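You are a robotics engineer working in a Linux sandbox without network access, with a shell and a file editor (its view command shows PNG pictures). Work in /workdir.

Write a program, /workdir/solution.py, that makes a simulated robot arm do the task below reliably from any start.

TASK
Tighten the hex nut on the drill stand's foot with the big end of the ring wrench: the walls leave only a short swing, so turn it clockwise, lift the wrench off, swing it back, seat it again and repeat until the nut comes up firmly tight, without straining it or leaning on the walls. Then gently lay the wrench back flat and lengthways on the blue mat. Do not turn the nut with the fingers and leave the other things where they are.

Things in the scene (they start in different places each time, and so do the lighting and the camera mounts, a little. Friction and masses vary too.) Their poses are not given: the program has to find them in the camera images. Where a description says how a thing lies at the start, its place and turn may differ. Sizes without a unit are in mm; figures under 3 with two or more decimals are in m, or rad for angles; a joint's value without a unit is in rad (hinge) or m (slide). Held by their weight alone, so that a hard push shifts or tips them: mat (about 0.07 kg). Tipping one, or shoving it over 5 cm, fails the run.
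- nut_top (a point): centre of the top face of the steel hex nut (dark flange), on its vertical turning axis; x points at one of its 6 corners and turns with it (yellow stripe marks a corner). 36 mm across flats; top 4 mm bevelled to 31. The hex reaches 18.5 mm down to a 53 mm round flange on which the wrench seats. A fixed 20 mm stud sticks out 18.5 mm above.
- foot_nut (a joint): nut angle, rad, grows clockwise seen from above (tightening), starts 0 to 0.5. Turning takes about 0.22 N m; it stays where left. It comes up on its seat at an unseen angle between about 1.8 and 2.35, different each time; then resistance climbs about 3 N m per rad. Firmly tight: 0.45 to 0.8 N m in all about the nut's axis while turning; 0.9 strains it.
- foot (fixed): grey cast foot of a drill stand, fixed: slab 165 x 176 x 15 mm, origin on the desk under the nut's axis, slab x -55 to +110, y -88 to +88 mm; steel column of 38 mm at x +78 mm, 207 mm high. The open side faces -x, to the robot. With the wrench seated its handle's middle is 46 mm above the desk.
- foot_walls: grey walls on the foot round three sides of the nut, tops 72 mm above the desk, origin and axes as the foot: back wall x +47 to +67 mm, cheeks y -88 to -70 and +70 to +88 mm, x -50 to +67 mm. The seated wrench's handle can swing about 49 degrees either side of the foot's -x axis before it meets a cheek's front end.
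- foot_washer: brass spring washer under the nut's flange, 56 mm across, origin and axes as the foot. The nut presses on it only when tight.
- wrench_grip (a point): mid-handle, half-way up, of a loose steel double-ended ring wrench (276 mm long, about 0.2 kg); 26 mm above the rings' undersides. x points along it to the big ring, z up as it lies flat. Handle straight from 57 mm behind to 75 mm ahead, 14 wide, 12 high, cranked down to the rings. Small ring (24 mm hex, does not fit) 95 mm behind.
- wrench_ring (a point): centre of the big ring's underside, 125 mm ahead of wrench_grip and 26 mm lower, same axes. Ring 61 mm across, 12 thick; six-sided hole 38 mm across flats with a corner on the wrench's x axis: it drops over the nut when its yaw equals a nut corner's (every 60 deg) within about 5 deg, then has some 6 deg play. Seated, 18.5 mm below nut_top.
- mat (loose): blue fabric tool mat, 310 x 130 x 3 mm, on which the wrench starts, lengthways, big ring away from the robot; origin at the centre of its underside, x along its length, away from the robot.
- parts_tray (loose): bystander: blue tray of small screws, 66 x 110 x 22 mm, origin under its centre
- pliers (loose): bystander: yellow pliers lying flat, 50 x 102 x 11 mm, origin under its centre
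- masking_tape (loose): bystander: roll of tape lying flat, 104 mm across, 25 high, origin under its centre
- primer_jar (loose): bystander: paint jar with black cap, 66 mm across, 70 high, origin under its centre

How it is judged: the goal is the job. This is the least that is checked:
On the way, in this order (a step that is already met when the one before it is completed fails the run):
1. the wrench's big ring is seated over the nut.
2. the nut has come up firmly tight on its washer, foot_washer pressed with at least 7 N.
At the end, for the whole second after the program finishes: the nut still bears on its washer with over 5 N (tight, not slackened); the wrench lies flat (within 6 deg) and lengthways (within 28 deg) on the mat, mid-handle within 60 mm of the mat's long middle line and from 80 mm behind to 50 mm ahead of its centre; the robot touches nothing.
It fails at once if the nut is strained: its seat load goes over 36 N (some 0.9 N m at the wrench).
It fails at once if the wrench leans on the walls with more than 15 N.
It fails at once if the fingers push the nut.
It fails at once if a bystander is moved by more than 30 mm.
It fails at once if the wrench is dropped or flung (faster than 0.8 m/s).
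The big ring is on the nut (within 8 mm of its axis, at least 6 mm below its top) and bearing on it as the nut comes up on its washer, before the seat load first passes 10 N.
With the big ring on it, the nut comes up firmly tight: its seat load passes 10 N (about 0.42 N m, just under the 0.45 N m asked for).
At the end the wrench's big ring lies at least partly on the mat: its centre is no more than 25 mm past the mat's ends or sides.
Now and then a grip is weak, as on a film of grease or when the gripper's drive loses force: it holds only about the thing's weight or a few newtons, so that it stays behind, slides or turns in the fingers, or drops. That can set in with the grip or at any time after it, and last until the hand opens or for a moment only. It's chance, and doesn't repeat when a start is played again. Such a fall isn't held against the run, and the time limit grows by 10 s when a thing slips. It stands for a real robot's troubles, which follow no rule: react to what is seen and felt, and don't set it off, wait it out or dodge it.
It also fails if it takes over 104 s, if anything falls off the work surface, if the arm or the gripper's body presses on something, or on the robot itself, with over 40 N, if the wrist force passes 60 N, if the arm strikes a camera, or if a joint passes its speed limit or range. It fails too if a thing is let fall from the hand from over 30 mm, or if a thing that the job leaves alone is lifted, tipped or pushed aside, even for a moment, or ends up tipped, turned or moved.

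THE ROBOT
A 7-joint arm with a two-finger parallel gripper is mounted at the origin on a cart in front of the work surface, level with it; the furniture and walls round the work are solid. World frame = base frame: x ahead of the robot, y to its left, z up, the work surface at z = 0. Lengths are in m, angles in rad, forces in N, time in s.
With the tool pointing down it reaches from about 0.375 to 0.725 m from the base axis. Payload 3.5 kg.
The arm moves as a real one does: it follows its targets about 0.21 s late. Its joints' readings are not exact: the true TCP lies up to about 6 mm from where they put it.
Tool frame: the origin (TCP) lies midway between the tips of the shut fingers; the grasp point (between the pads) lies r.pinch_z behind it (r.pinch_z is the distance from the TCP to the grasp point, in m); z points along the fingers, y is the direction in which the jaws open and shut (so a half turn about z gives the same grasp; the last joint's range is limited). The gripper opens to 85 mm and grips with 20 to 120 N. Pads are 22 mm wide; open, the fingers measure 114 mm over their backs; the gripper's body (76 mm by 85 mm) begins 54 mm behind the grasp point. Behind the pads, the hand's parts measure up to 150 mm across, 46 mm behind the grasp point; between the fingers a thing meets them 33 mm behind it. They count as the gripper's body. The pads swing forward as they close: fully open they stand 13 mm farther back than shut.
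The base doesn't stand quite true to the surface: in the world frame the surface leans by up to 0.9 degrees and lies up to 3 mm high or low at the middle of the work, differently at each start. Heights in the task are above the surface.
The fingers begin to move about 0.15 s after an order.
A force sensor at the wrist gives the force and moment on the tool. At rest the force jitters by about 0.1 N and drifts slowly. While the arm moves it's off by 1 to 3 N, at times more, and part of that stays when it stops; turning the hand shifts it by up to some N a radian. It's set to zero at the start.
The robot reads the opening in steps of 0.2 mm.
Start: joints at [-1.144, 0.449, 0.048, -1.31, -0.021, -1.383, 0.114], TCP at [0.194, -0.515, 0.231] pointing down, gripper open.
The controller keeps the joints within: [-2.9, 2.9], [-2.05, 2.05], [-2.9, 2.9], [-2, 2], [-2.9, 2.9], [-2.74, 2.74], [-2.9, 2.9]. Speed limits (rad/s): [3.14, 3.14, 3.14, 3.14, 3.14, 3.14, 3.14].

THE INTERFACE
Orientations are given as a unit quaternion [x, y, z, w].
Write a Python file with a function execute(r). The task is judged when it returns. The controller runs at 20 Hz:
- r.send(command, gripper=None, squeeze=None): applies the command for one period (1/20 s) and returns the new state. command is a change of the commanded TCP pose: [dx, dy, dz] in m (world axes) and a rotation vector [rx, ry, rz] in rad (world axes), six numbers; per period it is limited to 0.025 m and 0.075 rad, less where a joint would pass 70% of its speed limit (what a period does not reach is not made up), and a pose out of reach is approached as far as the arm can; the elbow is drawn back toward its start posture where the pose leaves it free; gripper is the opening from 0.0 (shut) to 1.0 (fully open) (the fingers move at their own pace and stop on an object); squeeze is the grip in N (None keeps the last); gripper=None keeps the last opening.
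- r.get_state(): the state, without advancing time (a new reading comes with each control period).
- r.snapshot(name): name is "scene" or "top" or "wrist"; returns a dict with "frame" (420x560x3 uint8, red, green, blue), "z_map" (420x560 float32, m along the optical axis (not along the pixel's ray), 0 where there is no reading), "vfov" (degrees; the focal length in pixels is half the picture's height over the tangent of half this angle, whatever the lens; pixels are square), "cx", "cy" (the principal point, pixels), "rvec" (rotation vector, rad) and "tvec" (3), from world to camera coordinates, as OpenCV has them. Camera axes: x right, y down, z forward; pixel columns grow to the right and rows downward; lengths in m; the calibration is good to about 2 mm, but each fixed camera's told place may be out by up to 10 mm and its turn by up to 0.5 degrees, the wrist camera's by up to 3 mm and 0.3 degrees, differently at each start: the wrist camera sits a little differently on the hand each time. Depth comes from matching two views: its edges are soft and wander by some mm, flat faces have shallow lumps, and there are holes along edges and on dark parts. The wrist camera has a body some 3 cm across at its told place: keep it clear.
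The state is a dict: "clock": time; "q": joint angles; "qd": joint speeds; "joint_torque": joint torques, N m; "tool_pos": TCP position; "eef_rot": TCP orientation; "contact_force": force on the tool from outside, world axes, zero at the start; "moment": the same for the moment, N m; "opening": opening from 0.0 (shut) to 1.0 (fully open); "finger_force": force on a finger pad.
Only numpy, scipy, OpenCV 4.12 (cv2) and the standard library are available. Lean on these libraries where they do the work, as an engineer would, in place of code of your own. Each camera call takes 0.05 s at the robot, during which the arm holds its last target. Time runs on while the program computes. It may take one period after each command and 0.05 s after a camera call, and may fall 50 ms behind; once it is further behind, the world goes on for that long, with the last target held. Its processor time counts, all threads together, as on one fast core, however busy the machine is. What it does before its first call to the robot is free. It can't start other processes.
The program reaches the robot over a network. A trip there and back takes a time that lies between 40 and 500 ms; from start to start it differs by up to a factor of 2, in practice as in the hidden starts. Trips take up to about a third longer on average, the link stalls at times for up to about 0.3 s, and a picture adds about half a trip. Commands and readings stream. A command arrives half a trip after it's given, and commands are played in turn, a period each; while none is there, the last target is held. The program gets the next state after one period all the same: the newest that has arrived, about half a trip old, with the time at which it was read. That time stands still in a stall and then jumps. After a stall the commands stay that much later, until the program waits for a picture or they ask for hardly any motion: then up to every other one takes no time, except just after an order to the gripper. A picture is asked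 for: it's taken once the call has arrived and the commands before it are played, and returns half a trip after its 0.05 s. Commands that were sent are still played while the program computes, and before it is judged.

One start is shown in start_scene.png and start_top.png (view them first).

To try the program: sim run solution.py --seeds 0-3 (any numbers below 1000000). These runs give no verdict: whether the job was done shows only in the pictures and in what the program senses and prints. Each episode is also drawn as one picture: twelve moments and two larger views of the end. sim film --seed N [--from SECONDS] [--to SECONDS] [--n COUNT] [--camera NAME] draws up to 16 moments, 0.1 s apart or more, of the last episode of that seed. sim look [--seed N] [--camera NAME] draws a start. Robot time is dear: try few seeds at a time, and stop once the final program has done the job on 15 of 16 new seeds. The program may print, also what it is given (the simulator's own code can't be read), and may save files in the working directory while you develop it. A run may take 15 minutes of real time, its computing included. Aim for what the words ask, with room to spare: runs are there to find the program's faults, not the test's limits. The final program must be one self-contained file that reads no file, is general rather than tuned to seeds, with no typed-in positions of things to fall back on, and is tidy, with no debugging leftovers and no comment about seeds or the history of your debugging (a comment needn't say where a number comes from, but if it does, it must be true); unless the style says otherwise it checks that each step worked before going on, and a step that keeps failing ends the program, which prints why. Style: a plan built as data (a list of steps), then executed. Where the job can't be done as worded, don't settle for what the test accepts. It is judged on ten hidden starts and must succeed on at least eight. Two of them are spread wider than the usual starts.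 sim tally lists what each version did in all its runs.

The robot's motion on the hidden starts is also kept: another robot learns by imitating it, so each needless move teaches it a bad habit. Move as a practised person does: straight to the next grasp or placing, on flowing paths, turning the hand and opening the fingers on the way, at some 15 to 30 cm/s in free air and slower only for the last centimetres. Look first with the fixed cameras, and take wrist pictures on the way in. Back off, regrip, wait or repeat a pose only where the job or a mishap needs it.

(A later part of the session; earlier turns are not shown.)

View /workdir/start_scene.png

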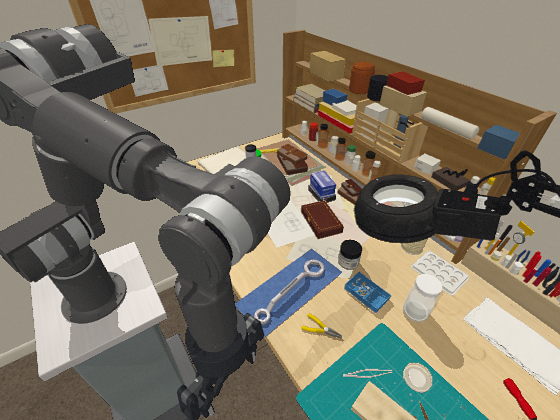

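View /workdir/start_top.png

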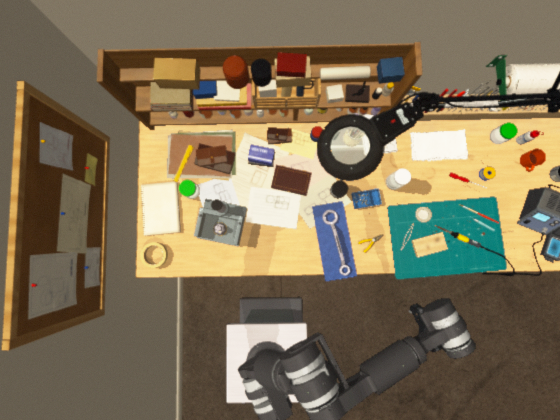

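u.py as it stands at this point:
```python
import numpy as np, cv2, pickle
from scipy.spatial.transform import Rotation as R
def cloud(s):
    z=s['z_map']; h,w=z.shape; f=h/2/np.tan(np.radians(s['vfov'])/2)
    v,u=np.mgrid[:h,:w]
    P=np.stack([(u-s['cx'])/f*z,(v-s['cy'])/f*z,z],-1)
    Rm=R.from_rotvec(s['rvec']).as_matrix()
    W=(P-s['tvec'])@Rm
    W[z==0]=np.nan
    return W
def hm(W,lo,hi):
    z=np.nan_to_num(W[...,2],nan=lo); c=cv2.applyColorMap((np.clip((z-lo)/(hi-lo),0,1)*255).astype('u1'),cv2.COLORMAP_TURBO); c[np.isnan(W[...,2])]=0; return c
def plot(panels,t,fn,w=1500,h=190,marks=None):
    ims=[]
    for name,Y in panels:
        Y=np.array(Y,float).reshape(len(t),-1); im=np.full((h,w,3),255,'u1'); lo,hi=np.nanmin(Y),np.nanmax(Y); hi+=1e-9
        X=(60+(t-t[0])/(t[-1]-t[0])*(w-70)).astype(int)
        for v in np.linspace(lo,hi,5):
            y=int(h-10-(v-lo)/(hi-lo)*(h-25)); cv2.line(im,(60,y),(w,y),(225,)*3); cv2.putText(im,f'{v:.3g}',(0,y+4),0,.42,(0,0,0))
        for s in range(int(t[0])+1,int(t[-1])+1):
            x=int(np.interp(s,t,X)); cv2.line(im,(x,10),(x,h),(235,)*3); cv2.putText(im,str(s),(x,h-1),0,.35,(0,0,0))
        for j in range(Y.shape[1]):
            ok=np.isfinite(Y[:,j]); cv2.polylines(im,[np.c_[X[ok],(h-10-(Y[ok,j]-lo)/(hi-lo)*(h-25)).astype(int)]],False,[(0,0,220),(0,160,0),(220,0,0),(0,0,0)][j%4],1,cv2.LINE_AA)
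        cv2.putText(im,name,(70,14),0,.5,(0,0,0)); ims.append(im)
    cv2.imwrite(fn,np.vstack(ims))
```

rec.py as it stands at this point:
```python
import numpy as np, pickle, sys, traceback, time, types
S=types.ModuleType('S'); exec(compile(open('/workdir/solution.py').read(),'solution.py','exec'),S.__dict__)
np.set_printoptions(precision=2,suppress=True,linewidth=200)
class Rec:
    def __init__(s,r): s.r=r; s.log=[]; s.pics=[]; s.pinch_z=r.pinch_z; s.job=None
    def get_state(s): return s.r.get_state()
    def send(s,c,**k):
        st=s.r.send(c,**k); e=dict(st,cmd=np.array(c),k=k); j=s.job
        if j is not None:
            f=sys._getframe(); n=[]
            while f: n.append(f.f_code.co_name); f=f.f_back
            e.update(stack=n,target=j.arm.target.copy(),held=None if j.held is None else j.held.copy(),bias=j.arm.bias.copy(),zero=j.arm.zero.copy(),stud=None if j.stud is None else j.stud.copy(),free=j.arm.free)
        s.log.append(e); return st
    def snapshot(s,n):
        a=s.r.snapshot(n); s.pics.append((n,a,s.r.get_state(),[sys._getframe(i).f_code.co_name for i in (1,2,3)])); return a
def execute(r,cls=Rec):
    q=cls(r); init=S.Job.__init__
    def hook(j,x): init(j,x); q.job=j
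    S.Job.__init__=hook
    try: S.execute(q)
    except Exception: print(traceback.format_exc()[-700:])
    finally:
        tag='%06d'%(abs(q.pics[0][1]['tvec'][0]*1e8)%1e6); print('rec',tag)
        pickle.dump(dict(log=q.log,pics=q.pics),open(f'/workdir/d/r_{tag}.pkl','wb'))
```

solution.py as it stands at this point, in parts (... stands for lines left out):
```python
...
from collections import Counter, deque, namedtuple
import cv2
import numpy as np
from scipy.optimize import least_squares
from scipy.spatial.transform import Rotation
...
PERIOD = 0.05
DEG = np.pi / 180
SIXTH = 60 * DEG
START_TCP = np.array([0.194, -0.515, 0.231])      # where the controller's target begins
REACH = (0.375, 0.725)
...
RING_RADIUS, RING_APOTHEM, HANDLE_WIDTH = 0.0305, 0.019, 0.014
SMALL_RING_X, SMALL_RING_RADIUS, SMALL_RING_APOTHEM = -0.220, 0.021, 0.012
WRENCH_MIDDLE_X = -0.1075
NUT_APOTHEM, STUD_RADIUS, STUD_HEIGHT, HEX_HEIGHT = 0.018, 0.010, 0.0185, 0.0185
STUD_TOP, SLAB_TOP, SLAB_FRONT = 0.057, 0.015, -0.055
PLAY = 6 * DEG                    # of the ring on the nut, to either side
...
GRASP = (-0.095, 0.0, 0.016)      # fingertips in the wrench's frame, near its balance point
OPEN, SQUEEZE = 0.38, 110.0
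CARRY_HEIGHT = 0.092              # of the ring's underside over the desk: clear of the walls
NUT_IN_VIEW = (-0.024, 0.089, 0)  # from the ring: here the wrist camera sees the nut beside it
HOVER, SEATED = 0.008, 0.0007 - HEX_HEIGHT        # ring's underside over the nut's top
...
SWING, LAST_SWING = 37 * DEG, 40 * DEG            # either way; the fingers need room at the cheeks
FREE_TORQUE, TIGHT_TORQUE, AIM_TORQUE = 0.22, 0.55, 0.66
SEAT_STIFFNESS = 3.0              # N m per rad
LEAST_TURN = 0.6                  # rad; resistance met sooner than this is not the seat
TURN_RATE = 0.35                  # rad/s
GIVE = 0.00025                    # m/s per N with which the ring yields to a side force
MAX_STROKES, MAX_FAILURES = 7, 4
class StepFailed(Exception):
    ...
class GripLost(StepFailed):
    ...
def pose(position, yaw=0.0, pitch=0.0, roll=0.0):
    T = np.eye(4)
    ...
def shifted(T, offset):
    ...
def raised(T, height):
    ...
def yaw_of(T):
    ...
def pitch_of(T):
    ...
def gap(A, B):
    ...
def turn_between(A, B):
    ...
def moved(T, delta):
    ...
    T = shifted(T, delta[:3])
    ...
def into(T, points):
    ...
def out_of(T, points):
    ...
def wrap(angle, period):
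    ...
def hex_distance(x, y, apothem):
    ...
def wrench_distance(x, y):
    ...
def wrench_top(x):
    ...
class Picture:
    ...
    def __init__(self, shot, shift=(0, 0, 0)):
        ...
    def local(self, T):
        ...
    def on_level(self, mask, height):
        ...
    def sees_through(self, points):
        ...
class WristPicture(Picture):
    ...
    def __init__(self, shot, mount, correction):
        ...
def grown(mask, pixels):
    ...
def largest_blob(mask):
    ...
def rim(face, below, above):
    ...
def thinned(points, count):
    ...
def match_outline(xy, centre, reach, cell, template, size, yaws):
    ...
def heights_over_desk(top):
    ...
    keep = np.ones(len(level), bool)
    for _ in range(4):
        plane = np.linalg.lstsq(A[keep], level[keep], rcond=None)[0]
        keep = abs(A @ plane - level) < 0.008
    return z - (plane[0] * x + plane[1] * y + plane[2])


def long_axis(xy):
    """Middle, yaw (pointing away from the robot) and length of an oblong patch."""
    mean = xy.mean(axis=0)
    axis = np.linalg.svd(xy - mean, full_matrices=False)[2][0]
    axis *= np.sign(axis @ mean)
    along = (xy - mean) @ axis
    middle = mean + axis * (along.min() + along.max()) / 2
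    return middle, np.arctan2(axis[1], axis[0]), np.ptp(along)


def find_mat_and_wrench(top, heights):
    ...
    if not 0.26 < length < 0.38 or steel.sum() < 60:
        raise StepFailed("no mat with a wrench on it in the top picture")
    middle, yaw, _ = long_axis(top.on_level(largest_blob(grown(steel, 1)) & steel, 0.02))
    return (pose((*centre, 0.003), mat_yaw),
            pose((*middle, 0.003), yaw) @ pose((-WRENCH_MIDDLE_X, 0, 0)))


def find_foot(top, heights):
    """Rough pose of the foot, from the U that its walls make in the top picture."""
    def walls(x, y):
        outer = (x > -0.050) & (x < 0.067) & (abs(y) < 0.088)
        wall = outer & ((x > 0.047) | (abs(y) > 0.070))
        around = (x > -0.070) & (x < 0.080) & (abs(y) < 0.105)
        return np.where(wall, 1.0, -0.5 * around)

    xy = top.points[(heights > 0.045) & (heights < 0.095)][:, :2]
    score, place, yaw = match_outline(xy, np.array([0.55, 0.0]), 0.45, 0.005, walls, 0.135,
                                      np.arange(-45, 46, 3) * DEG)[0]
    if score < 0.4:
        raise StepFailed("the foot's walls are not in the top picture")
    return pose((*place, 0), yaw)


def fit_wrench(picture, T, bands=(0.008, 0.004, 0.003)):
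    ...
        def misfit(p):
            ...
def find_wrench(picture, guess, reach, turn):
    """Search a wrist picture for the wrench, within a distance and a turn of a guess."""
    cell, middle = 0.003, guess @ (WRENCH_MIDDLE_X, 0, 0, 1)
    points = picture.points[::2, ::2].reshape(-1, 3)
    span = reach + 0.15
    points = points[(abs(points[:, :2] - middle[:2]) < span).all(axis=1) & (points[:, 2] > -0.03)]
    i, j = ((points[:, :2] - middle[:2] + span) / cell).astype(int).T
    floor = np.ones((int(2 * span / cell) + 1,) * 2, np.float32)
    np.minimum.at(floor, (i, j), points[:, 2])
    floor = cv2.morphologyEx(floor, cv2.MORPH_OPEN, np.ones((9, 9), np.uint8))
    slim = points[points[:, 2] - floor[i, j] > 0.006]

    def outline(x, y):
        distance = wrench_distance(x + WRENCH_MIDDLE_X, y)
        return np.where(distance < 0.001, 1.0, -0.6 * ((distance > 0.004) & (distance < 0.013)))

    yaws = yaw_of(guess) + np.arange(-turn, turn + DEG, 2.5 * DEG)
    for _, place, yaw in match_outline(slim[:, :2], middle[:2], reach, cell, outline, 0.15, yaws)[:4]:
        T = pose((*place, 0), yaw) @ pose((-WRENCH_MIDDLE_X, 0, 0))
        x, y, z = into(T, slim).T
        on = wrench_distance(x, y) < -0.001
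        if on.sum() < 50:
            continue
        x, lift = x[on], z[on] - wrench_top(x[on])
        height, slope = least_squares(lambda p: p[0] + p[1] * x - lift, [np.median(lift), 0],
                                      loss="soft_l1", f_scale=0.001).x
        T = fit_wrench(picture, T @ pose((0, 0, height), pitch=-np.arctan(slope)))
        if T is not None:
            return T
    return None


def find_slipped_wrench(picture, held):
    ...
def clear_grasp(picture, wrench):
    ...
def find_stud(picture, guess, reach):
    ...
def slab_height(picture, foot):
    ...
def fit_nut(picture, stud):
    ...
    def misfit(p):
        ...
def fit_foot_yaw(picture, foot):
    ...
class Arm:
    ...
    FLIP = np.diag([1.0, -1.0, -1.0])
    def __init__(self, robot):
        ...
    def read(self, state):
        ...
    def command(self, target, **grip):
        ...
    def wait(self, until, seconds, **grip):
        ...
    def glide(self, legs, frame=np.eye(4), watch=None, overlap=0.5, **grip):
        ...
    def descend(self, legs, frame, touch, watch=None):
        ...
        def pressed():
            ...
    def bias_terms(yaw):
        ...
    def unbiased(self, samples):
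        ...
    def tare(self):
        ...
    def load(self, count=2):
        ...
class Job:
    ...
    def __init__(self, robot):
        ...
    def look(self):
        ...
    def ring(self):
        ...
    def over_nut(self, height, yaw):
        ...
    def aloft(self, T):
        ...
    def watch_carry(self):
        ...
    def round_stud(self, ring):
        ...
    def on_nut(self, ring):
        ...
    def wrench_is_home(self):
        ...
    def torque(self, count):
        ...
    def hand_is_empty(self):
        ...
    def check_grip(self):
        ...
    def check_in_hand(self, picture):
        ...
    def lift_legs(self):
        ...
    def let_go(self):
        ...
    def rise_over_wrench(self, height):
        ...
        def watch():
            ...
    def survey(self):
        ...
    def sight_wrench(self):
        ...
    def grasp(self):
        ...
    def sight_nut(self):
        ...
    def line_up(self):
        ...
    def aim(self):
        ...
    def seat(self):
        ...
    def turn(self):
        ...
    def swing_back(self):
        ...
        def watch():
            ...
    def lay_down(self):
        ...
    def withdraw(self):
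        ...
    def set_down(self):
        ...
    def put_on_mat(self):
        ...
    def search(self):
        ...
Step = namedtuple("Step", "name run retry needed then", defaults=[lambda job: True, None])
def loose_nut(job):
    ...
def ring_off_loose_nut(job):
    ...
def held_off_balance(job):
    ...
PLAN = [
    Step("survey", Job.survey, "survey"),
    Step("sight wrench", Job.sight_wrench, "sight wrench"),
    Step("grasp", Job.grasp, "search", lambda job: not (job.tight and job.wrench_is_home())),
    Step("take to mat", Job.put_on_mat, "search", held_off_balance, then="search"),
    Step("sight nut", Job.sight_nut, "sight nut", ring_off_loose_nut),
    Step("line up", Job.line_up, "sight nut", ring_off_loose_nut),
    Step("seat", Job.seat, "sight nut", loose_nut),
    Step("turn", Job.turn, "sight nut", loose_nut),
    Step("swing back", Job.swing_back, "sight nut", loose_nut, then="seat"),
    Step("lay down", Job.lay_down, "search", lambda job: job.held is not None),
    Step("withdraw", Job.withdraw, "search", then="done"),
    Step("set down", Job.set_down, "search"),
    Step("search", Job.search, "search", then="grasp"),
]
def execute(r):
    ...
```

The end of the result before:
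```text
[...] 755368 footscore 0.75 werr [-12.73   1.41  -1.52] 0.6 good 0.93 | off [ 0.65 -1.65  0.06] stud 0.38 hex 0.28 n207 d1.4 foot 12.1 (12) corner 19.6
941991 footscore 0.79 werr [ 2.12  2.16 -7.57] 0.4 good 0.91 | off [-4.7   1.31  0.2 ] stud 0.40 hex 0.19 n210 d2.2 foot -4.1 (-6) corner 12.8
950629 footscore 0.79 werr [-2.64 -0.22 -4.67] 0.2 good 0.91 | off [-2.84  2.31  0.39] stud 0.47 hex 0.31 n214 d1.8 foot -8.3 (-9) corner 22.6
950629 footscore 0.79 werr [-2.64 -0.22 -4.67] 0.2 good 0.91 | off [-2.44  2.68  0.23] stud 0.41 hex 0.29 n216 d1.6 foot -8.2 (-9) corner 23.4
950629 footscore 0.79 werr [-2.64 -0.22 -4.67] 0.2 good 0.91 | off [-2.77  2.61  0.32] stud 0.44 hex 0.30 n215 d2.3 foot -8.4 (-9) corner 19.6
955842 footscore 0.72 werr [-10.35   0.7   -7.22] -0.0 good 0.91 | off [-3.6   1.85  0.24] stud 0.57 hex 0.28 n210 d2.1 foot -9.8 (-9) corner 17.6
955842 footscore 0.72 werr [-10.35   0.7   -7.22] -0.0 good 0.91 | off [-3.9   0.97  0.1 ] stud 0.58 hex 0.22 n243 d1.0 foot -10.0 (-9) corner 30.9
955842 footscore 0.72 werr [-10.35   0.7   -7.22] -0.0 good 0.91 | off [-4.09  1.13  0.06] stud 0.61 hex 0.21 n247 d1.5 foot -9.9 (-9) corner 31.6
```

```bash
cd /workdir; mkdir -p d/top; cat > probe3.py <<'E'
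import pickle
def execute(r):
    s=r.snapshot('top'); pickle.dump(s,open('/workdir/d/top/%06d.pkl'%(abs(s['tvec'][0]*1e8)%1e6),'wb'))
E
sim run probe3.py --seeds 100-123 | grep -c ran; cat > t11.py <<'E'
from u import *
import glob,solution as S
from solution import *
ims=[]
for f in sorted(glob.glob('d/top/*.pkl')):
    s=pickle.load(open(f,'rb')); top=Picture(s); h=heights_over_desk(top); mat,w=find_mat_and_wrench(top,h); foot=find_foot(top,h)
    im=cv2.resize(s['frame'][...,::-1],None,fx=2,fy=2,interpolation=cv2.INTER_CUBIC)
    def dr(T,P,c):
        l=into(top.camera,out_of(T,np.array(P,float))); cv2.polylines(im,[((l[:,:2]/l[:,2:]*top.focal+top.centre)*2+.5).round().astype('i4')],False,c,1)
    dr(mat,[(x*.155,y*.065,0) for x,y in((1,1),(1,-1),(-1,-1),(-1,1),(1,1))],(0,255,0)); dr(w,[(0,0,.012),(-.22,0,.012)],(0,0,255)); dr(foot,[(-.05,.079,.072),(.057,.079,.072),(.057,-.079,.072),(-.05,-.079,.072)],(0,0,255))
    ims.append(im[350:600,370:790]); print((mat[:2,3]*1e3).round(),round(yaw_of(mat)/DEG),(foot[:2,3]*1e3).round(),round(yaw_of(foot)/DEG),end=' | ')
cv2.imwrite('d/a.png',np.vstack([np.hstack(ims[i:i+4]) for i in range(0,len(ims)-3,4)]))
E
python3 t11.py
```

View /workdir/d/a.png

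```text
24
[ 490. -217.] -8 [595. 115.] -6 | [ 500. -249.] 11 [530.  85.] -12 | [ 503. -216.] -11 [565. 110.] 3 | [ 497. -200.] 3 [610. 115.] -3 | [ 491. -244.] -8 [570.  90.] 3 | [ 478. -194.] -2 [545. 125.] -6 | [ 493. -191.] 7 [600.  90.] 9 | [ 479. -243.] -9 [525.  20.] 9 | [ 468. -280.] -2 [575. 135.] 0 | [ 456. -215.] 0 [580. 110.] -3 | [ 477. -201.] 11 [560.  65.] 12 | [ 474. -195.] 8 [545. 115.] -9 | [ 488. -195.] -11 [575. 185.] 9 | [ 474. -251.] 12 [525. 140.] -6 | [ 485. -255.] -11 [565. 130.] 3 | [ 500. -196.] 2 [595. 105.] 9 | [ 487. -216.] 2 [550. 100.] -12 | [ 478. -264.] 8 [580. 110.] -3 | [ 478. -220.] 1 [570. 190.] 9 | [ 487. -197.] 0 [525. 150.] 9 | [ 499. -186.] 8 [605. 190.] -6 | [ 496. -206.] 5 [585. 155.] -12 | [ 484. -272.] -11 [605.  60.] 0 | [ 493. -278.] 3 [530.  15.] 9 |
```

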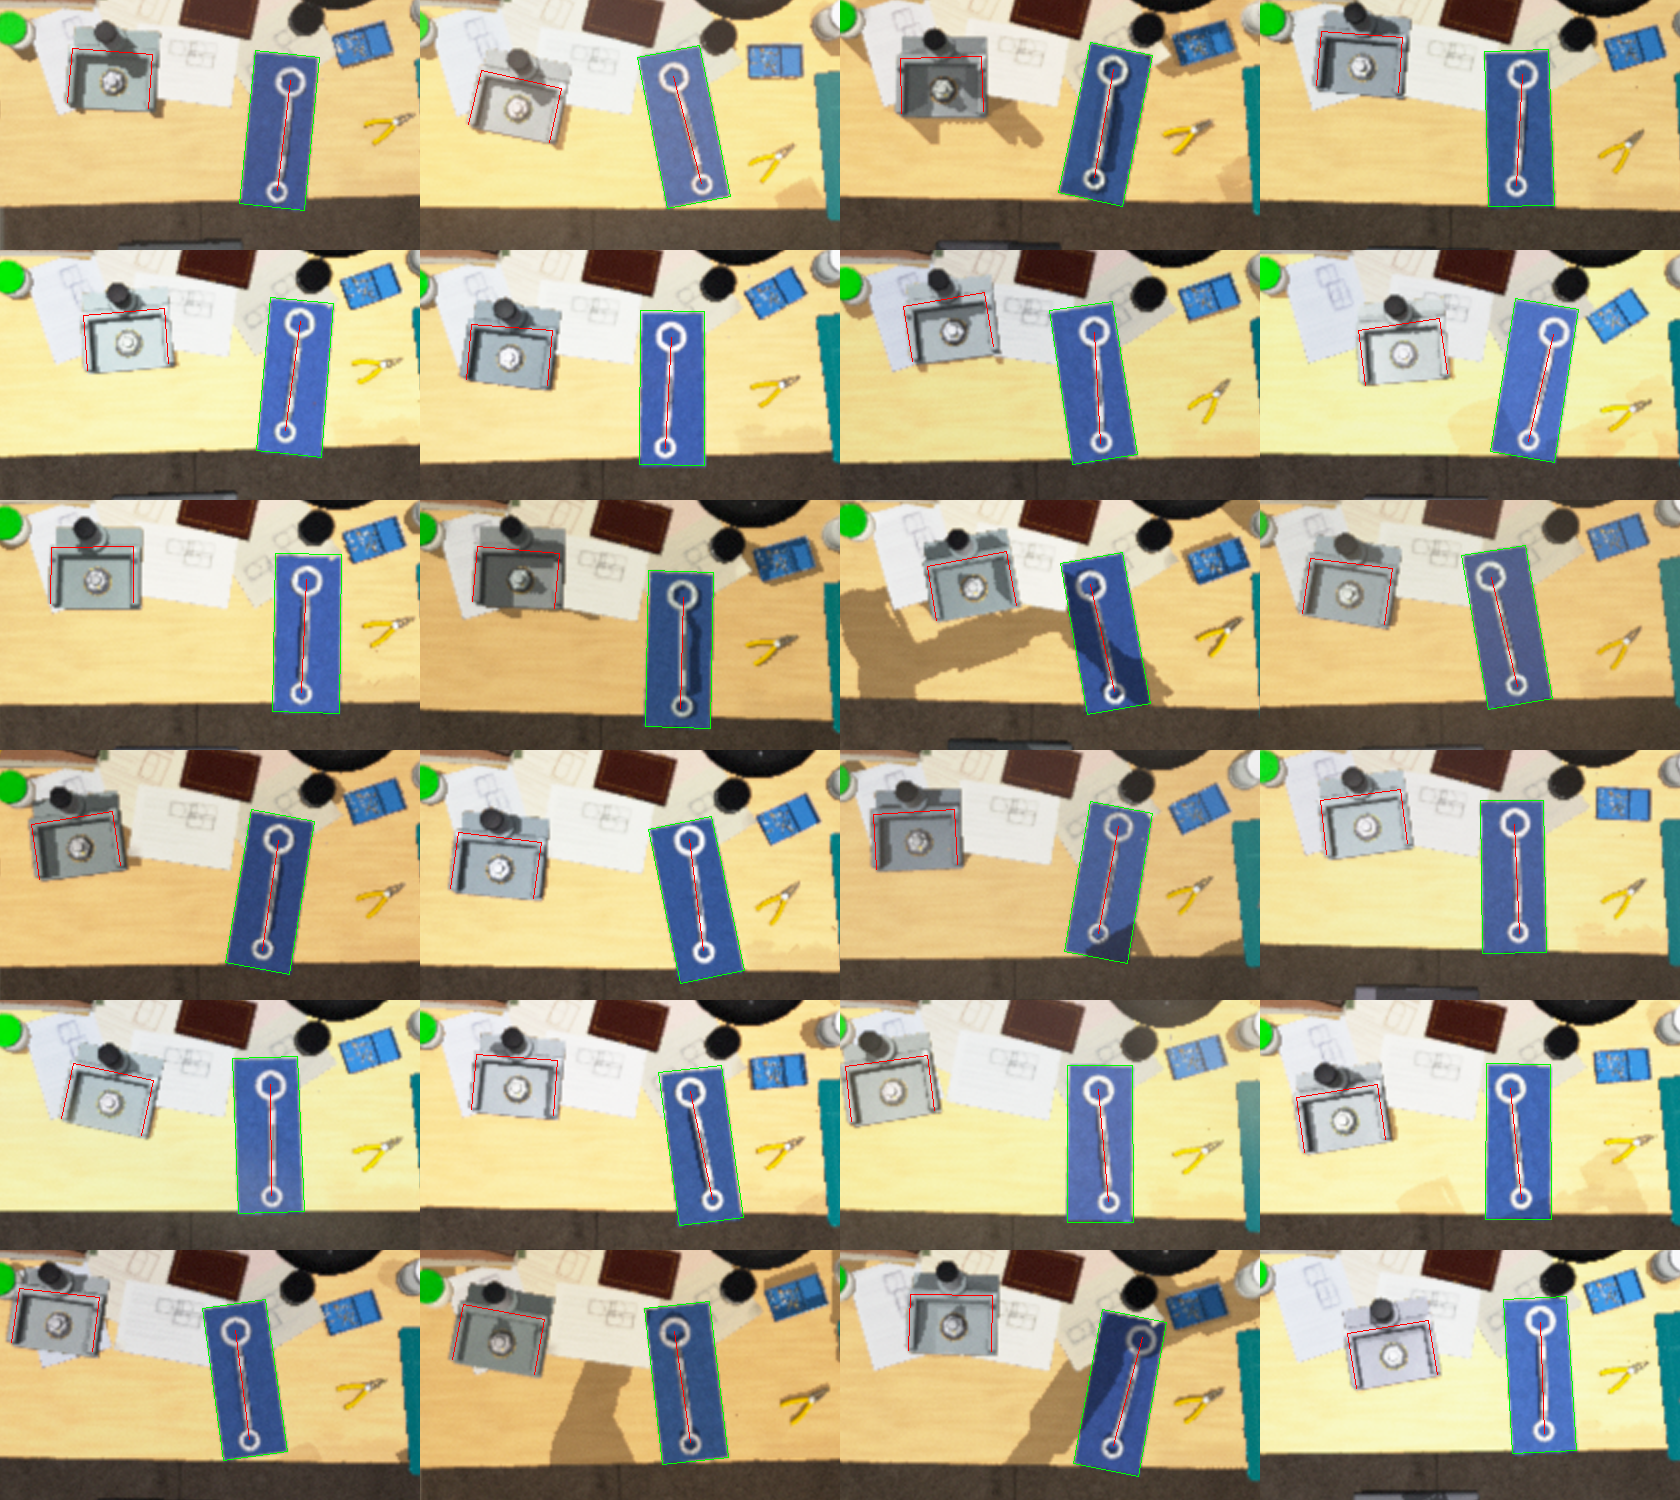

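```bash
cd /workdir; cp solution.py old.py; python3 - <<'E'
s=open('solution.py').read()
def rp(a,b,n=1):
    global s
    assert s.count(a)==n,(a,s.count(a))
    s=s.replace(a,b)
def between(a,b,new):
    global s
    i=s.index(a); j=s.index(b,i); s=s[:i]+new+s[j:]
between('def long_axis(','def find_foot(','''def mat_template(x, y):
    distance = np.maximum(abs(x) - MAT_LENGTH / 2, abs(y) - MAT_WIDTH / 2)
    return np.where(distance < 0, 1.0, -1.0 * (distance < 0.012))


def wrench_template(x, y):
    distance = wrench_distance(x + WRENCH_MIDDLE_X, y)
    return np.where(distance < 0.001, 1.0, -0.6 * ((distance > 0.004) & (distance < 0.013)))


def walls_template(x, y):
    outer = (x > -0.050) & (x < 0.067) & (abs(y) < 0.088)
    wall = outer & ((x > 0.047) | (abs(y) > 0.070))
    around = (x > -0.070) & (x < 0.080) & (abs(y) < 0.105)
    return np.where(wall, 1.0, -0.5 * around)


def find_mat_and_wrench(top, heights):
    """Rough poses of the blue mat and of the wrench, which is what is less blue on it."""
    hue, saturation, _ = cv2.split(cv2.cvtColor(top.rgb, cv2.COLOR_RGB2HSV))
    blue = (hue > 98) & (hue < 135) & (saturation > 50) & ~(abs(heights) > 0.04)
    patch = largest_blob(blue & (abs(heights) < 0.03))
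    if patch.sum() < 500:
        raise StepFailed("the mat is not in the top picture")
    blue &= saturation > 0.6 * np.median(saturation[patch])
    score, centre, mat_yaw = match_outline(top.on_level(blue, 0.003), top.on_level(patch, 0.003).mean(axis=0),
                                           0.08, 0.003, mat_template, 0.19, np.arange(-45, 46, 1.5) * DEG)[0]
    if score < 0.5:
        raise StepFailed("nothing blue in the top picture has the mat's shape")
    mat = pose((*centre, 0.003), mat_yaw)
    rest = top.on_level(grown(patch, 10) & ~blue, 0.02)
    x, y, _ = into(mat, np.c_[rest, np.zeros(len(rest))]).T
    rest = rest[(abs(x) < MAT_LENGTH / 2 - 0.004) & (abs(y) < MAT_WIDTH / 2 - 0.004)]
    score, middle, yaw = match_outline(rest, centre, 0.06, 0.003, wrench_template, 0.15,
                                       mat_yaw + np.arange(-20, 21) * DEG)[0]
    if score < 0.3:
        raise StepFailed("there is no wrench on the mat in the top picture")
    return mat, pose((*middle, 0.003), yaw) @ pose((-WRENCH_MIDDLE_X, 0, 0))


''')
between('    def walls(x, y):','    xy = top.points','')
rp("0.45, 0.005, walls, 0.135,\n                                      np.arange","0.45, 0.005, walls_template,\n                                      0.135, np.arange")
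between('''
    def outline(x, y):''','    yaws = yaw_of(guess)','')
rp('''    for _, place, yaw in match_outline(slim[:, :2], middle[:2], reach, cell, outline, 0.15, yaws)[:4]:
''','''    matches = match_outline(slim[:, :2], middle[:2], reach, cell, wrench_template, 0.15, yaws)
    for _, place, yaw in matches[:4]:
''')
rp("PLAY = 6","MAT_LENGTH, MAT_WIDTH = 0.310, 0.130\nPLAY = 6")
open('solution.py','w').write(s)
E
cat > t12.py <<'E'
from u import *
import glob,time,solution as S,old
from solution import *
np.set_printoptions(precision=1,suppress=True,linewidth=220)
mo=S.match_outline; sc=[]
S.match_outline=lambda *a:(sc.append(mo(*a)),sc[-1])[1]
for f in sorted(glob.glob('d/top/*.pkl')):
    s=pickle.load(open(f,'rb')); top=Picture(s); h=heights_over_desk(top); t0=time.process_time(); m,w=find_mat_and_wrench(top,h); t=time.process_time()-t0; m0,w0=old.find_mat_and_wrench(top,h)
    hsv=cv2.cvtColor(top.rgb,cv2.COLOR_RGB2HSV); l=into(top.camera,m[:3,3]); u,v=(l[:2]/l[2]*top.focal+top.centre).astype(int)
    print((m-m0)[:2,3]*1e3,'%.1f'%((yaw_of(m)-yaw_of(m0))/DEG),(w-w0)[:2,3]*1e3,'%.1f'%((yaw_of(w)-yaw_of(w0))/DEG),'%.2f %.2f t%.2f'%(sc[-2][0][0],sc[-1][0][0],t),np.median(hsv[v-20:v+20,u-12:u+12].reshape(-1,3),0))
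E
python3 t12.py
```

```text
[-3.9  0. ] 0.5 [-4.1  0.7] 0.6 0.75 0.93 t0.12 [113. 127. 145.]
[-0.9  0.8] -0.7 [-2.4 -2.3] -0.2 0.73 0.91 t0.11 [112.  97. 169.]
[-1.9 -0.2] 0.5 [-4.7  1.3] 0.4 0.73 0.96 t0.11 [109. 151. 136.]
[-4.9  0.7] -1.1 [0.3 1. ] -0.1 0.76 0.93 t0.12 [109. 156. 141.]
[-4.3 -0.8] 0.2 [-2.7 -1.5] -0.2 0.76 0.87 t0.11 [111. 156. 191.]
[-5.7  1.1] 2.4 [ 2.  -1.1] -0.9 0.75 0.91 t0.11 [112. 155. 177.]
[-4.4 -0.6] 0.3 [1.2 1. ] 1.1 0.75 0.91 t0.11 [111. 155. 161.]
[-1.6  1.1] 0.3 [3.  1.2] 0.7 0.76 0.92 t0.11 [111. 149. 195.]
[-2.4  1.1] 0.3 [-1.7 -2.5] -0.8 0.76 0.88 t0.11 [111. 156. 176.]
[-1.8  0.7] 0.3 [ 3.1 -0.9] 0.6 0.75 0.96 t0.11 [109. 152. 123.]
[-3.   0.9] -0.5 [-1.6  0.9] 0.4 0.74 0.90 t0.11 [111. 158. 120.]
[-1.5  1. ] -0.4 [ 4. -1.] -0.3 0.73 0.91 t0.12 [113.  98. 136.]
[-1.7 -1.7] 0.5 [1.3 1.4] 0.3 0.75 0.91 t0.11 [111. 151. 122.]
[-2.7 -0.4] -0.0 [-1.3 -2.2] -0.2 0.76 0.90 t0.11 [110. 161. 152.]
[-2.7  0.9] 0.8 [0.2 0.7] 0.5 0.75 0.89 t0.11 [111. 127. 148.]
[-1.5  1.9] -1.8 [ 0.8 -0.8] -0.1 0.75 0.92 t0.11 [112. 131. 155.]
[-2.   1.2] -1.5 [-3.   0.7] 0.3 0.77 0.95 t0.11 [110. 148. 168.]
[-4.  -0.6] -0.7 [-2.1 -0.5] 0.6 0.73 0.92 t0.11 [110. 151. 157.]
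[0.6 1.4] -0.7 [-1.7  0.6] -0.0 0.76 0.93 t0.12 [112. 121. 176.]
[-2.8  0.3] 0.4 [ 0.1 -0.2] 0.0 0.76 0.91 t0.11 [110. 158. 180.]
[-2.   1.6] 0.7 [-1.8 -2.5] -0.6 0.74 0.92 t0.11 [111. 155. 135.]
[-1.  1.] 1.4 [-1.6  1.8] 0.1 0.74 0.92 t0.12 [109. 149. 127.]
[-2.  -1.8] 0.0 [-5.3  1.5] 0.6 0.74 0.85 t0.11 [112. 154. 137.]
[-2.8 -1.5] 0.5 [4.8 1.4] -0.2 0.74 0.90 t0.11 [110. 154. 194.]
```

```bash
cd /workdir; sed -n '/^class Job/,$p' solution.py; awk 'length>100{print FILENAME": "FNR": "length}' solution.py
```

```bash
cd /workdir; sim run rec.py --seeds 200-205 | tee o.txt | grep -v drawn; python3 rep.py $(grep -o 'rec [0-9]*' o.txt | cut -c5-) | grep -v 'stud corr'
```

```text
class Job:
    """What is known of the scene, and the steps that the plan is made of."""

    def __init__(self, robot):
        self.arm = Arm(robot)
        self.foot = None
        self.home = None                  # the wrench's pose lying along the middle of the mat
        self.wrench = None                # where it was last seen or held
        self.grasp_at = None              # where to take it, in its own frame
        self.held = None                  # its pose in the hand, if it is held
        self.grip_opening = None
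        self.mount = None
        self.correction = np.zeros(3)     # of the wrist camera's place on the hand
        self.stud = None                  # centre of the stud's top
        self.corner = None                # yaw at which the ring fits the nut
        self.seated = self.tight = False
        self.resistance, self.turned, self.strokes = FREE_TORQUE, 0.0, 0

    # -- sensing and checks

    def look(self):
        return WristPicture(self.arm.robot.snapshot("wrist"), self.mount, self.correction)

    def ring(self):
        return self.arm.hand @ self.held

    def over_nut(self, height, yaw):
        return pose(self.stud + (0, 0, height - STUD_HEIGHT), yaw)

    def aloft(self, T):
        """The pose T moved up or down to the carrying height."""
        return raised(T, self.foot[2, 3] + CARRY_HEIGHT - T[2, 3])

    def watch_carry(self):
        self.check_grip()
        self.arm.free = self.wrench[2, 3] > self.foot[2, 3] + CARRY_HEIGHT - 0.02

    def round_stud(self, ring):
        return (self.stud is not None and ring[2, 3] < self.stud[2]
                and np.linalg.norm(ring[:2, 3] - self.stud[:2]) < 0.012)

    def on_nut(self, ring):
        return self.round_stud(ring) and ring[2, 3] < self.stud[2] - STUD_HEIGHT - 0.009

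    def wrench_is_home(self):
        if self.held is not None:
            return False
        lying = np.linalg.inv(self.home) @ self.wrench
        x, y, z = out_of(lying, np.array([WRENCH_MIDDLE_X, 0, 0])) - (WRENCH_MIDDLE_X, 0, 0)
        return (abs(x) < 0.025 and abs(y) < 0.025 and abs(z) < 0.006
                and abs(yaw_of(lying)) < 12 * DEG and lying[2, 2] > np.cos(3.5 * DEG))

    def torque(self, count):
        """Clockwise torque that the wrench puts on the nut."""
        force, moment = self.arm.load(count)
        lever = self.arm.hand[:3, 3] - self.ring()[:3, 3]
        return moment + lever[0] * force[1] - lever[1] * force[0]

    def hand_is_empty(self):
        self.wrench = self.ring()
        return self.arm.state["opening"] < 0.06

    def check_grip(self):
        state = self.arm.state
        if (self.hand_is_empty() or abs(state["opening"] - self.grip_opening) > 0.03
                or state["finger_force"] < 0.6 * SQUEEZE):
            raise GripLost("the fingers have lost their hold on the wrench")

    def check_in_hand(self, picture):
        """See that the wrench has not slid or tipped in the fingers, and note its exact pose."""
        wrench = fit_wrench(picture, picture.hand @ self.held)
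        if wrench is None:
            raise GripLost("the wrench is not seen where it was in the hand")
        held, before = np.linalg.inv(picture.hand) @ wrench, self.held
        if np.linalg.norm((held - before)[[0, 2], 3]) > 0.0035:
            raise GripLost("the wrench has moved in the fingers")
        self.held = held

    def lift_legs(self):
        """Straight up off the nut or the desk, to the carrying height."""
        ring = self.arm.target @ self.held
        if self.round_stud(ring):
            clear = self.over_nut(STUD_HEIGHT, yaw_of(ring))
            return [(clear, 0.06), (self.aloft(clear), 0.09)]
        lowest = min(ring[2, 3], out_of(ring, np.array([SMALL_RING_X, 0, 0]))[2])
        rise = self.foot[2, 3] + CARRY_HEIGHT - lowest
        return [(raised(ring, rise), 0.13)] if rise > 0.005 else []

    def let_go(self):
        arm = self.arm
        self.wrench, self.held = self.ring(), None
        if not arm.wait(lambda: arm.state["opening"] > OPEN - 0.12, 1.5, gripper=OPEN):
            raise StepFailed("the fingers do not open")

    def rise_over_wrench(self, height):
        """Take the open hand up to where the wrist camera sees the whole wrench."""
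        arm, grasp = self.arm, self.wrench @ pose(GRASP)
        radius = np.hypot(*grasp[:2, 3])
        place = grasp[:2, 3] * np.clip(radius, REACH[0] + 0.02, REACH[1] - 0.05) / radius
        view = pose((*place, height), yaw_of(grasp))
        legs = [(view, 0.18)]
        if arm.target[2, 3] < 0.09 and np.linalg.norm((view - arm.target)[:2, 3]) > 0.005:
            legs.insert(0, (raised(arm.target, 0.1 - arm.target[2, 3]), 0.15))

        def watch():
            arm.free = arm.hand[2, 3] > 0.09
        arm.glide(legs, watch=watch, gripper=OPEN)

    # -- steps of the job

    def survey(self):
        robot = self.arm.robot
        top = Picture(robot.snapshot("top"))
        heights = heights_over_desk(top)
        mat, self.wrench = find_mat_and_wrench(top, heights)
        self.home = mat @ pose((-WRENCH_MIDDLE_X, 0, 0))
        self.foot = find_foot(top, heights)
        self.mount = np.linalg.inv(self.arm.hand) @ Picture(robot.snapshot("wrist")).camera

    def sight_wrench(self):
        """Fly to the wrench and find it exactly, which also shows the top camera's error."""
        grasp = self.wrench @ pose(GRASP)
        self.arm.glide([(pose((*grasp[:2, 3], 0.16), yaw_of(grasp)), 0.22)], gripper=OPEN)
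        picture = self.look()
        wrench = find_wrench(picture, self.wrench, 0.05, 10 * DEG)
        if wrench is None:
            raise StepFailed("the wrench is not in the wrist picture")
        error = (wrench - self.wrench)[:3, 3]
        self.foot = shifted(self.foot, error)
        home = pose(self.home[:3, 3] + error, yaw_of(self.home) - yaw_of(wrench))
        home[:3, :3] = home[:3, :3] @ wrench[:3, :3]
        self.home, self.wrench = home, wrench
        self.grasp_at = clear_grasp(picture, wrench)

    def grasp(self):
        arm = self.arm
        goal = self.wrench @ self.grasp_at
        if not REACH[0] < np.hypot(*goal[:2, 3]) < REACH[1] or goal[2, 2] < np.cos(35 * DEG):
            raise StepFailed("the wrench lies where the hand cannot take it")
        arm.tare()
        arm.free = False
        legs = [(goal, 0.07)]
        if gap(arm.target, goal) > 0.05:
            legs.insert(0, (goal @ pose((0, 0, 0.035)), 0.17))
        if not arm.glide(legs, watch=lambda: arm.load()[0][2] > 10, overlap=0.4):
            raise StepFailed("the fingers meet something on the way to the handle")
        arm.wait(lambda: arm.state["finger_force"] > 0.7 * SQUEEZE, 1.5, gripper=0.0, squeeze=SQUEEZE)
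        held = np.linalg.inv(arm.hand) @ self.wrench
        self.held = pose(held[:3, 3] * (1, 0, 1), pitch=pitch_of(held))
        self.grip_opening = arm.state["opening"]
        self.seated = self.on_nut(self.wrench)
        if self.seated:
            self.corner = yaw_of(self.wrench)
        if not 0.09 < self.grip_opening < 0.21:
            raise GripLost("the fingers have not closed on the handle")
        self.check_grip()

    def sight_nut(self):
        """Carry the wrench to beside the nut; one picture then shows both ring and nut."""
        arm = self.arm
        yaw = yaw_of(self.foot) + np.clip(yaw_of(arm.target) - yaw_of(self.foot), 0, 15 * DEG)
        view = self.aloft(pose(self.foot[:3, 3], yaw) @ pose(np.negative(NUT_IN_VIEW)))
        arm.glide(self.lift_legs() + [(view, 0.19)], self.held, self.watch_carry)
        arm.wait(lambda: gap(arm.hand, arm.target) < 0.045, 0.5)
        picture = self.look()
        self.check_in_hand(picture)
        self.foot[2, 3] = slab_height(picture, self.foot) - SLAB_TOP
        stud = find_stud(picture, self.foot[:3, 3] + (0, 0, STUD_TOP), 0.03)
        if stud is None:
            raise StepFailed("the stud is not in the wrist picture")
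        self.foot[:3, 3] = stud - (0, 0, STUD_TOP)
        stud, corner = fit_nut(picture, stud)
        self.foot = pose(stud - (0, 0, STUD_TOP), fit_foot_yaw(picture, self.foot))
        limit = yaw_of(self.foot) + SWING
        self.corner = limit - (limit - corner) % SIXTH
        # The fingers centre the handle, so what it seems to be off by is the camera's error.
        error = np.array([0, self.held[1, 3], 0])
        self.correction -= error
        self.held = shifted(self.held, -error)
        self.stud = stud - picture.hand[:3, :3] @ error

    def line_up(self):
        hover = self.over_nut(STUD_HEIGHT + 0.006, self.corner)
        self.arm.glide([(self.aloft(hover), 0.14), (hover, 0.08)], self.held, self.check_grip)
        self.aim()

    def aim(self):
        """Look at the stud through the ring and correct the nut's place by it."""
        picture = self.look()
        self.check_in_hand(picture)
        stud = find_stud(picture, self.stud, 0.004)
        if stud is not None and np.linalg.norm(stud - self.stud) < 0.005:
            self.stud += 0.7 * (stud - self.stud)
        self.arm.tare()

    def seat(self):
        arm = self.arm
        arm.free = False
        goal = self.over_nut(SEATED, self.corner)
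        if self.seated:                   # taken up again on the nut: it only needs levelling
            arm.glide([(goal, 0.005)], self.held, self.check_grip)
        else:
            legs = [(self.over_nut(0.004, self.corner), 0.05), (goal, 0.025)]
            if arm.descend(legs, self.held, 5.0, self.check_grip) > goal[2, 3] + 0.004:
                raise StepFailed("the ring does not go down over the nut")
        self.seated = True

    def turn(self):
        """One clockwise stroke, to the end of the swing or until the nut is tight.

        The target never leads the hand by more than would bring a seated nut to AIM_TORQUE,
        so late readings cannot make it overshoot.
        """
        arm = self.arm
        self.strokes += 1
        if self.strokes > MAX_STROKES:
            raise StepFailed("the nut does not come up tight")
        yaw, rate, yielded = self.corner, 0.0, np.zeros(3)
        for _ in range(round(15 / PERIOD)):
            self.check_grip()
            felt, side_force = yaw_of(self.wrench), arm.load()[0] * (1, 1, 0)
            torque, steady = self.torque(3), self.torque(6)
            self.turned += max(0.0, self.corner - PLAY - felt)
            self.corner = min(self.corner, felt + PLAY)
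            if np.linalg.norm(side_force) > 14 or (steady > TIGHT_TORQUE and self.turned < LEAST_TURN):
                raise StepFailed("the wrench is pushing against something")
            self.resistance = max(self.resistance, min(steady, TIGHT_TORQUE))
            self.tight = steady > TIGHT_TORQUE
            end = yaw_of(self.foot) - (LAST_SWING if steady > 0.34 else SWING)
            if self.tight or felt < end + 1.5 * DEG:
                break
            expected = torque if torque > FREE_TORQUE else self.resistance
            lead = (AIM_TORQUE - expected) / SEAT_STIFFNESS
            room = max(0.0, yaw - max(end, felt - lead))
            rate = min(TURN_RATE, rate + 1.5 * PERIOD, room / (2 * PERIOD))
            yaw -= rate * PERIOD
            yielded += GIVE * PERIOD * side_force
            arm.command(shifted(self.over_nut(SEATED, yaw), yielded) @ np.linalg.inv(self.held))
        else:
            raise StepFailed("the stroke does not come to an end")
        self.turned += max(0.0, self.corner - PLAY - yaw)
        self.corner = yaw + PLAY
        arm.glide([(self.over_nut(SEATED, self.corner), 0.05)], self.held, self.check_grip)

    def swing_back(self):
        """Lift the ring off the hex, still round the stud, and go back by one corner."""
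        arm = self.arm
        clear = self.over_nut(0.003, self.corner)[2, 3]

        def watch():
            self.check_grip()
            arm.free = self.wrench[2, 3] > clear
            if arm.free and abs(arm.load(1)[1]) > 0.18 and abs(arm.load(4)[1]) > 0.18:
                raise GripLost("the ring has stayed on the nut")
        self.seated = False
        arm.glide([(self.over_nut(HOVER, self.corner), 0.05),
                   (self.over_nut(HOVER, self.corner + SIXTH), 0.05)], self.held, watch, overlap=0.3)
        self.corner += SIXTH
        self.aim()

    def lay_down(self):
        arm = self.arm
        legs = [(self.aloft(self.home), 0.19), (raised(self.home, 0.025), 0.13)]
        arm.glide(self.lift_legs() + legs, self.held, self.watch_carry)
        self.check_in_hand(self.look())
        arm.tare()
        arm.free = False
        if arm.descend([(self.home, 0.035)], self.held, 3.0, self.check_grip) > self.home[2, 3] + 0.006:
            raise GripLost("the wrench touches down too soon")
        self.let_go()

    def withdraw(self):
        if self.arm.target[2, 3] < 0.1:
            self.rise_over_wrench(0.13)
        wrench = find_wrench(self.look(), self.wrench, 0.04, 10 * DEG)
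        if wrench is None:
            raise StepFailed("the wrench is not seen on the mat")
        self.wrench = wrench
        if not self.wrench_is_home():
            raise StepFailed("the wrench does not lie flat along the mat")

    # -- steps after a mishap

    def set_down(self):
        """Let a badly held wrench rest, on the nut if it is there and else on the mat."""
        arm = self.arm
        arm.free = False
        del arm.samples[max(40, len(arm.samples) - 40):]      # these may not have been in free air
        if not self.hand_is_empty():
            self.held = find_slipped_wrench(self.look(), self.held)
            arm.command(arm.target)
        ring = arm.target @ self.held
        if self.hand_is_empty():
            self.let_go()
        elif self.round_stud(ring):
            height, yaw = 0.003, yaw_of(ring)
            if self.on_nut(ring):
                height -= HEX_HEIGHT
                yaw = self.corner if abs(self.corner - yaw) < 2 * PLAY else yaw
            tip = (STUD_TOP - STUD_HEIGHT + height - 0.003) / (SMALL_RING_X - SMALL_RING_RADIUS)
            rest = self.over_nut(height, yaw) @ pose((0, 0, 0), pitch=tip)
            arm.descend([(rest, 0.02)], self.held, 4.0)
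            self.let_go()
        else:
            self.put_on_mat()

    def put_on_mat(self):
        """Lay the wrench on the mat, to take it up afresh from there."""
        arm = self.arm
        ring, spot = arm.target @ self.held, self.home
        legs = [(self.aloft(spot), 0.17), (raised(spot, 0.025), 0.13)]
        if np.linalg.norm((ring - spot)[:2, 3]) > 0.05:
            legs = self.lift_legs() + legs
        else:
            spot = spot if self.tight else shifted(spot, (ring - spot)[:3, 3] * (1, 1, 0))
            legs = [(raised(spot, np.clip(ring[2, 3] - spot[2, 3], 0.008, 0.025)), 0.1)]
        if arm.glide(legs, self.held, self.hand_is_empty):
            arm.descend([(spot, 0.025)], self.held, 4.0)
        self.let_go()

    def search(self):
        """Find the loose wrench again, from higher up if need be."""
        for height, reach, turn in (0.14, 0.08, 30 * DEG), (0.28, 0.18, 90 * DEG):
            self.rise_over_wrench(height)
            picture = self.look()
            wrench = find_wrench(picture, self.wrench, reach, turn)
            if wrench is not None:
                self.wrench = wrench
                self.grasp_at = clear_grasp(picture, wrench)
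                return
        raise StepFailed("the wrench is not seen lying right side up")


# ---------------------------------------------------------------- the plan

# A step is passed over unless `needed`.  After it comes `then`, or else the next in the list.
# If it fails the plan goes on at `retry`, or at "set down" if the grip was at fault.
Step = namedtuple("Step", "name run retry needed then", defaults=[lambda job: True, None])


def loose_nut(job):
    return not job.tight


def ring_off_loose_nut(job):
    return not job.tight and not job.seated


def held_off_balance(job):
    return job.held is not None and job.grasp_at[0, 3] < GRASP[0] - 0.01


PLAN = [
    Step("survey", Job.survey, "survey"),
    Step("sight wrench", Job.sight_wrench, "sight wrench"),
    Step("grasp", Job.grasp, "search", lambda job: not (job.tight and job.wrench_is_home())),
    Step("take to mat", Job.put_on_mat, "search", held_off_balance, then="search"),
    Step("sight nut", Job.sight_nut, "sight nut", ring_off_loose_nut),
    Step("line up", Job.line_up, "sight nut", ring_off_loose_nut),
    Step("seat", Job.seat, "sight nut", loose_nut),
    Step("turn", Job.turn, "sight nut", loose_nut),
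    Step("swing back", Job.swing_back, "sight nut", loose_nut, then="seat"),
    Step("lay down", Job.lay_down, "search", lambda job: job.held is not None),
    Step("withdraw", Job.withdraw, "search", then="done"),
    Step("set down", Job.set_down, "search"),
    Step("search", Job.search, "search", then="grasp"),
]


def execute(r):
    job = Job(r)
    names = [step.name for step in PLAN]
    failures = Counter()
    name = names[0]
    while name != "done":
        index = names.index(name)
        step = PLAN[index]
        if not step.needed(job):
            name = names[index + 1]
            continue
        try:
            step.run(job)
            name = step.then or names[index + 1]
        except StepFailed as failure:
            failures[name] += 1
            print(f"{job.arm.state['clock']:.1f} s, {name}: {failure}")
            if failures[name] >= MAX_FAILURES:
                print(f"Giving up: '{name}' keeps failing.")
                return
            job.seated = False
            name = "set down" if isinstance(failure, GripLost) else step.retry
    print(f"Done: the nut is tight after {job.strokes} strokes and the wrench is back on the mat.")
solution.py: 257: 110
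solution.py: 258: 109
solution.py: 689: 102
solution.py: 767: 103
solution.py: 799: 101
solution.py: 810: 104
```

```text
seed 200: ran (30.83 s, 0.5 s of it while the program computed)
  peaks (forces smoothed over 0.04 s; joint_speed as a share of its limit): {'wrist_N': 10.43, 'joint_speed': 0.41}
  printed:
    Done: the nut is tight after 2 strokes and the wrench is back on the mat.
    rec 588824
seed 201: ran (32.89 s, 0.54 s of it while the program computed)
  peaks (forces smoothed over 0.04 s; joint_speed as a share of its limit): {'wrist_N': 11.8, 'joint_speed': 0.42}
  printed:
    Done: the nut is tight after 3 strokes and the wrench is back on the mat.
    rec 441016
seed 202: ran (36.43 s, 0.66 s of it while the program computed)
  peaks (forces smoothed over 0.04 s; joint_speed as a share of its limit): {'wrist_N': 15.52, 'joint_speed': 0.42}
  printed:
    4.7 s, sight nut: the fingers have lost their hold on the wrench
    Done: the nut is tight after 3 strokes and the wrench is back on the mat.
    rec 616283
seed 203: ran (35.4 s, 0.54 s of it while the program computed)
  peaks (forces smoothed over 0.04 s; joint_speed as a share of its limit): {'wrist_N': 11.2, 'joint_speed': 0.43}
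  printed:
    Done: the nut is tight after 3 strokes and the wrench is back on the mat.
    rec 046359
seed 204: ran (32.01 s, 0.67 s of it while the program computed)
  peaks (forces smoothed over 0.04 s; joint_speed as a share of its limit): {'wrist_N': 14.96, 'joint_speed': 0.42}
  printed:
    4.4 s, sight nut: the fingers have lost their hold on the wrench
    Done: the nut is tight after 2 strokes and the wrench is back on the mat.
    rec 043774
seed 205: ran (33.59 s, 0.51 s of it while the program computed)
  peaks (forces smoothed over 0.04 s; joint_speed as a share of its limit): {'wrist_N': 13.63, 'joint_speed': 0.41}
  printed:
    Done: the nut is tight after 3 strokes and the wrench is back on the mat.
    rec 350757
6 run
588824 seat[Fz0.9 Fxy1.0 dz0.7] turn[take7 sw63 med0.24 max0.29 Fxy3.3] seat[Fz0.4 Fxy0.7 dz0.6] turn[take5 sw57 med0.27 max0.61 Fxy4.4] lay[Fz0.6]
441016 seat[Fz0.8 Fxy0.8 dz0.6] turn[take8 sw55 med0.22 max0.28 Fxy1.6] seat[Fz0.6 Fxy0.8 dz0.5] turn[take5 sw66 med0.24 max0.42 Fxy4.2] seat[Fz1.3 Fxy0.9 dz0.7] turn[take4 sw11 med0.59 max0.66 Fxy4.6] lay[Fz0.2]
616283 seat[Fz0.3 Fxy0.7 dz0.6] turn[take6 sw63 med0.24 max0.30 Fxy6.2] seat[Fz1.1 Fxy0.9 dz0.6] turn[take5 sw69 med0.25 max0.60 Fxy6.6] seat[Fz4.0 Fxy1.8 dz0.8] turn[take0 sw6 med0.54 max0.64 Fxy5.3] lay[Fz0.4]
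046359 seat[Fz0.5 Fxy0.8 dz0.7] turn[take7 sw68 med0.23 max0.29 Fxy5.4] seat[Fz1.0 Fxy1.2 dz0.7] turn[take5 sw66 med0.24 max0.30 Fxy5.9] seat[Fz0.6 Fxy1.4 dz0.7] turn[take1 sw17 med0.45 max0.61 Fxy5.1] lay[Fz0.4]
043774 seat[Fz0.7 Fxy1.0 dz0.6] turn[take7 sw73 med0.25 max0.30 Fxy2.8] seat[Fz0.7 Fxy0.7 dz0.6] turn[take6 sw62 med0.25 max0.64 Fxy3.2] lay[Fz0.2]
350757 seat[Fz0.8 Fxy1.0 dz0.6] turn[take9 sw63 med0.23 max0.28 Fxy3.2] seat[Fz0.5 Fxy0.7 dz0.6] turn[take6 sw66 med0.26 max0.36 Fxy5.2] seat[Fz0.5 Fxy0.9 dz0.6] turn[take5 sw14 med0.53 max0.66 Fxy4.8] lay[Fz0.7]
```

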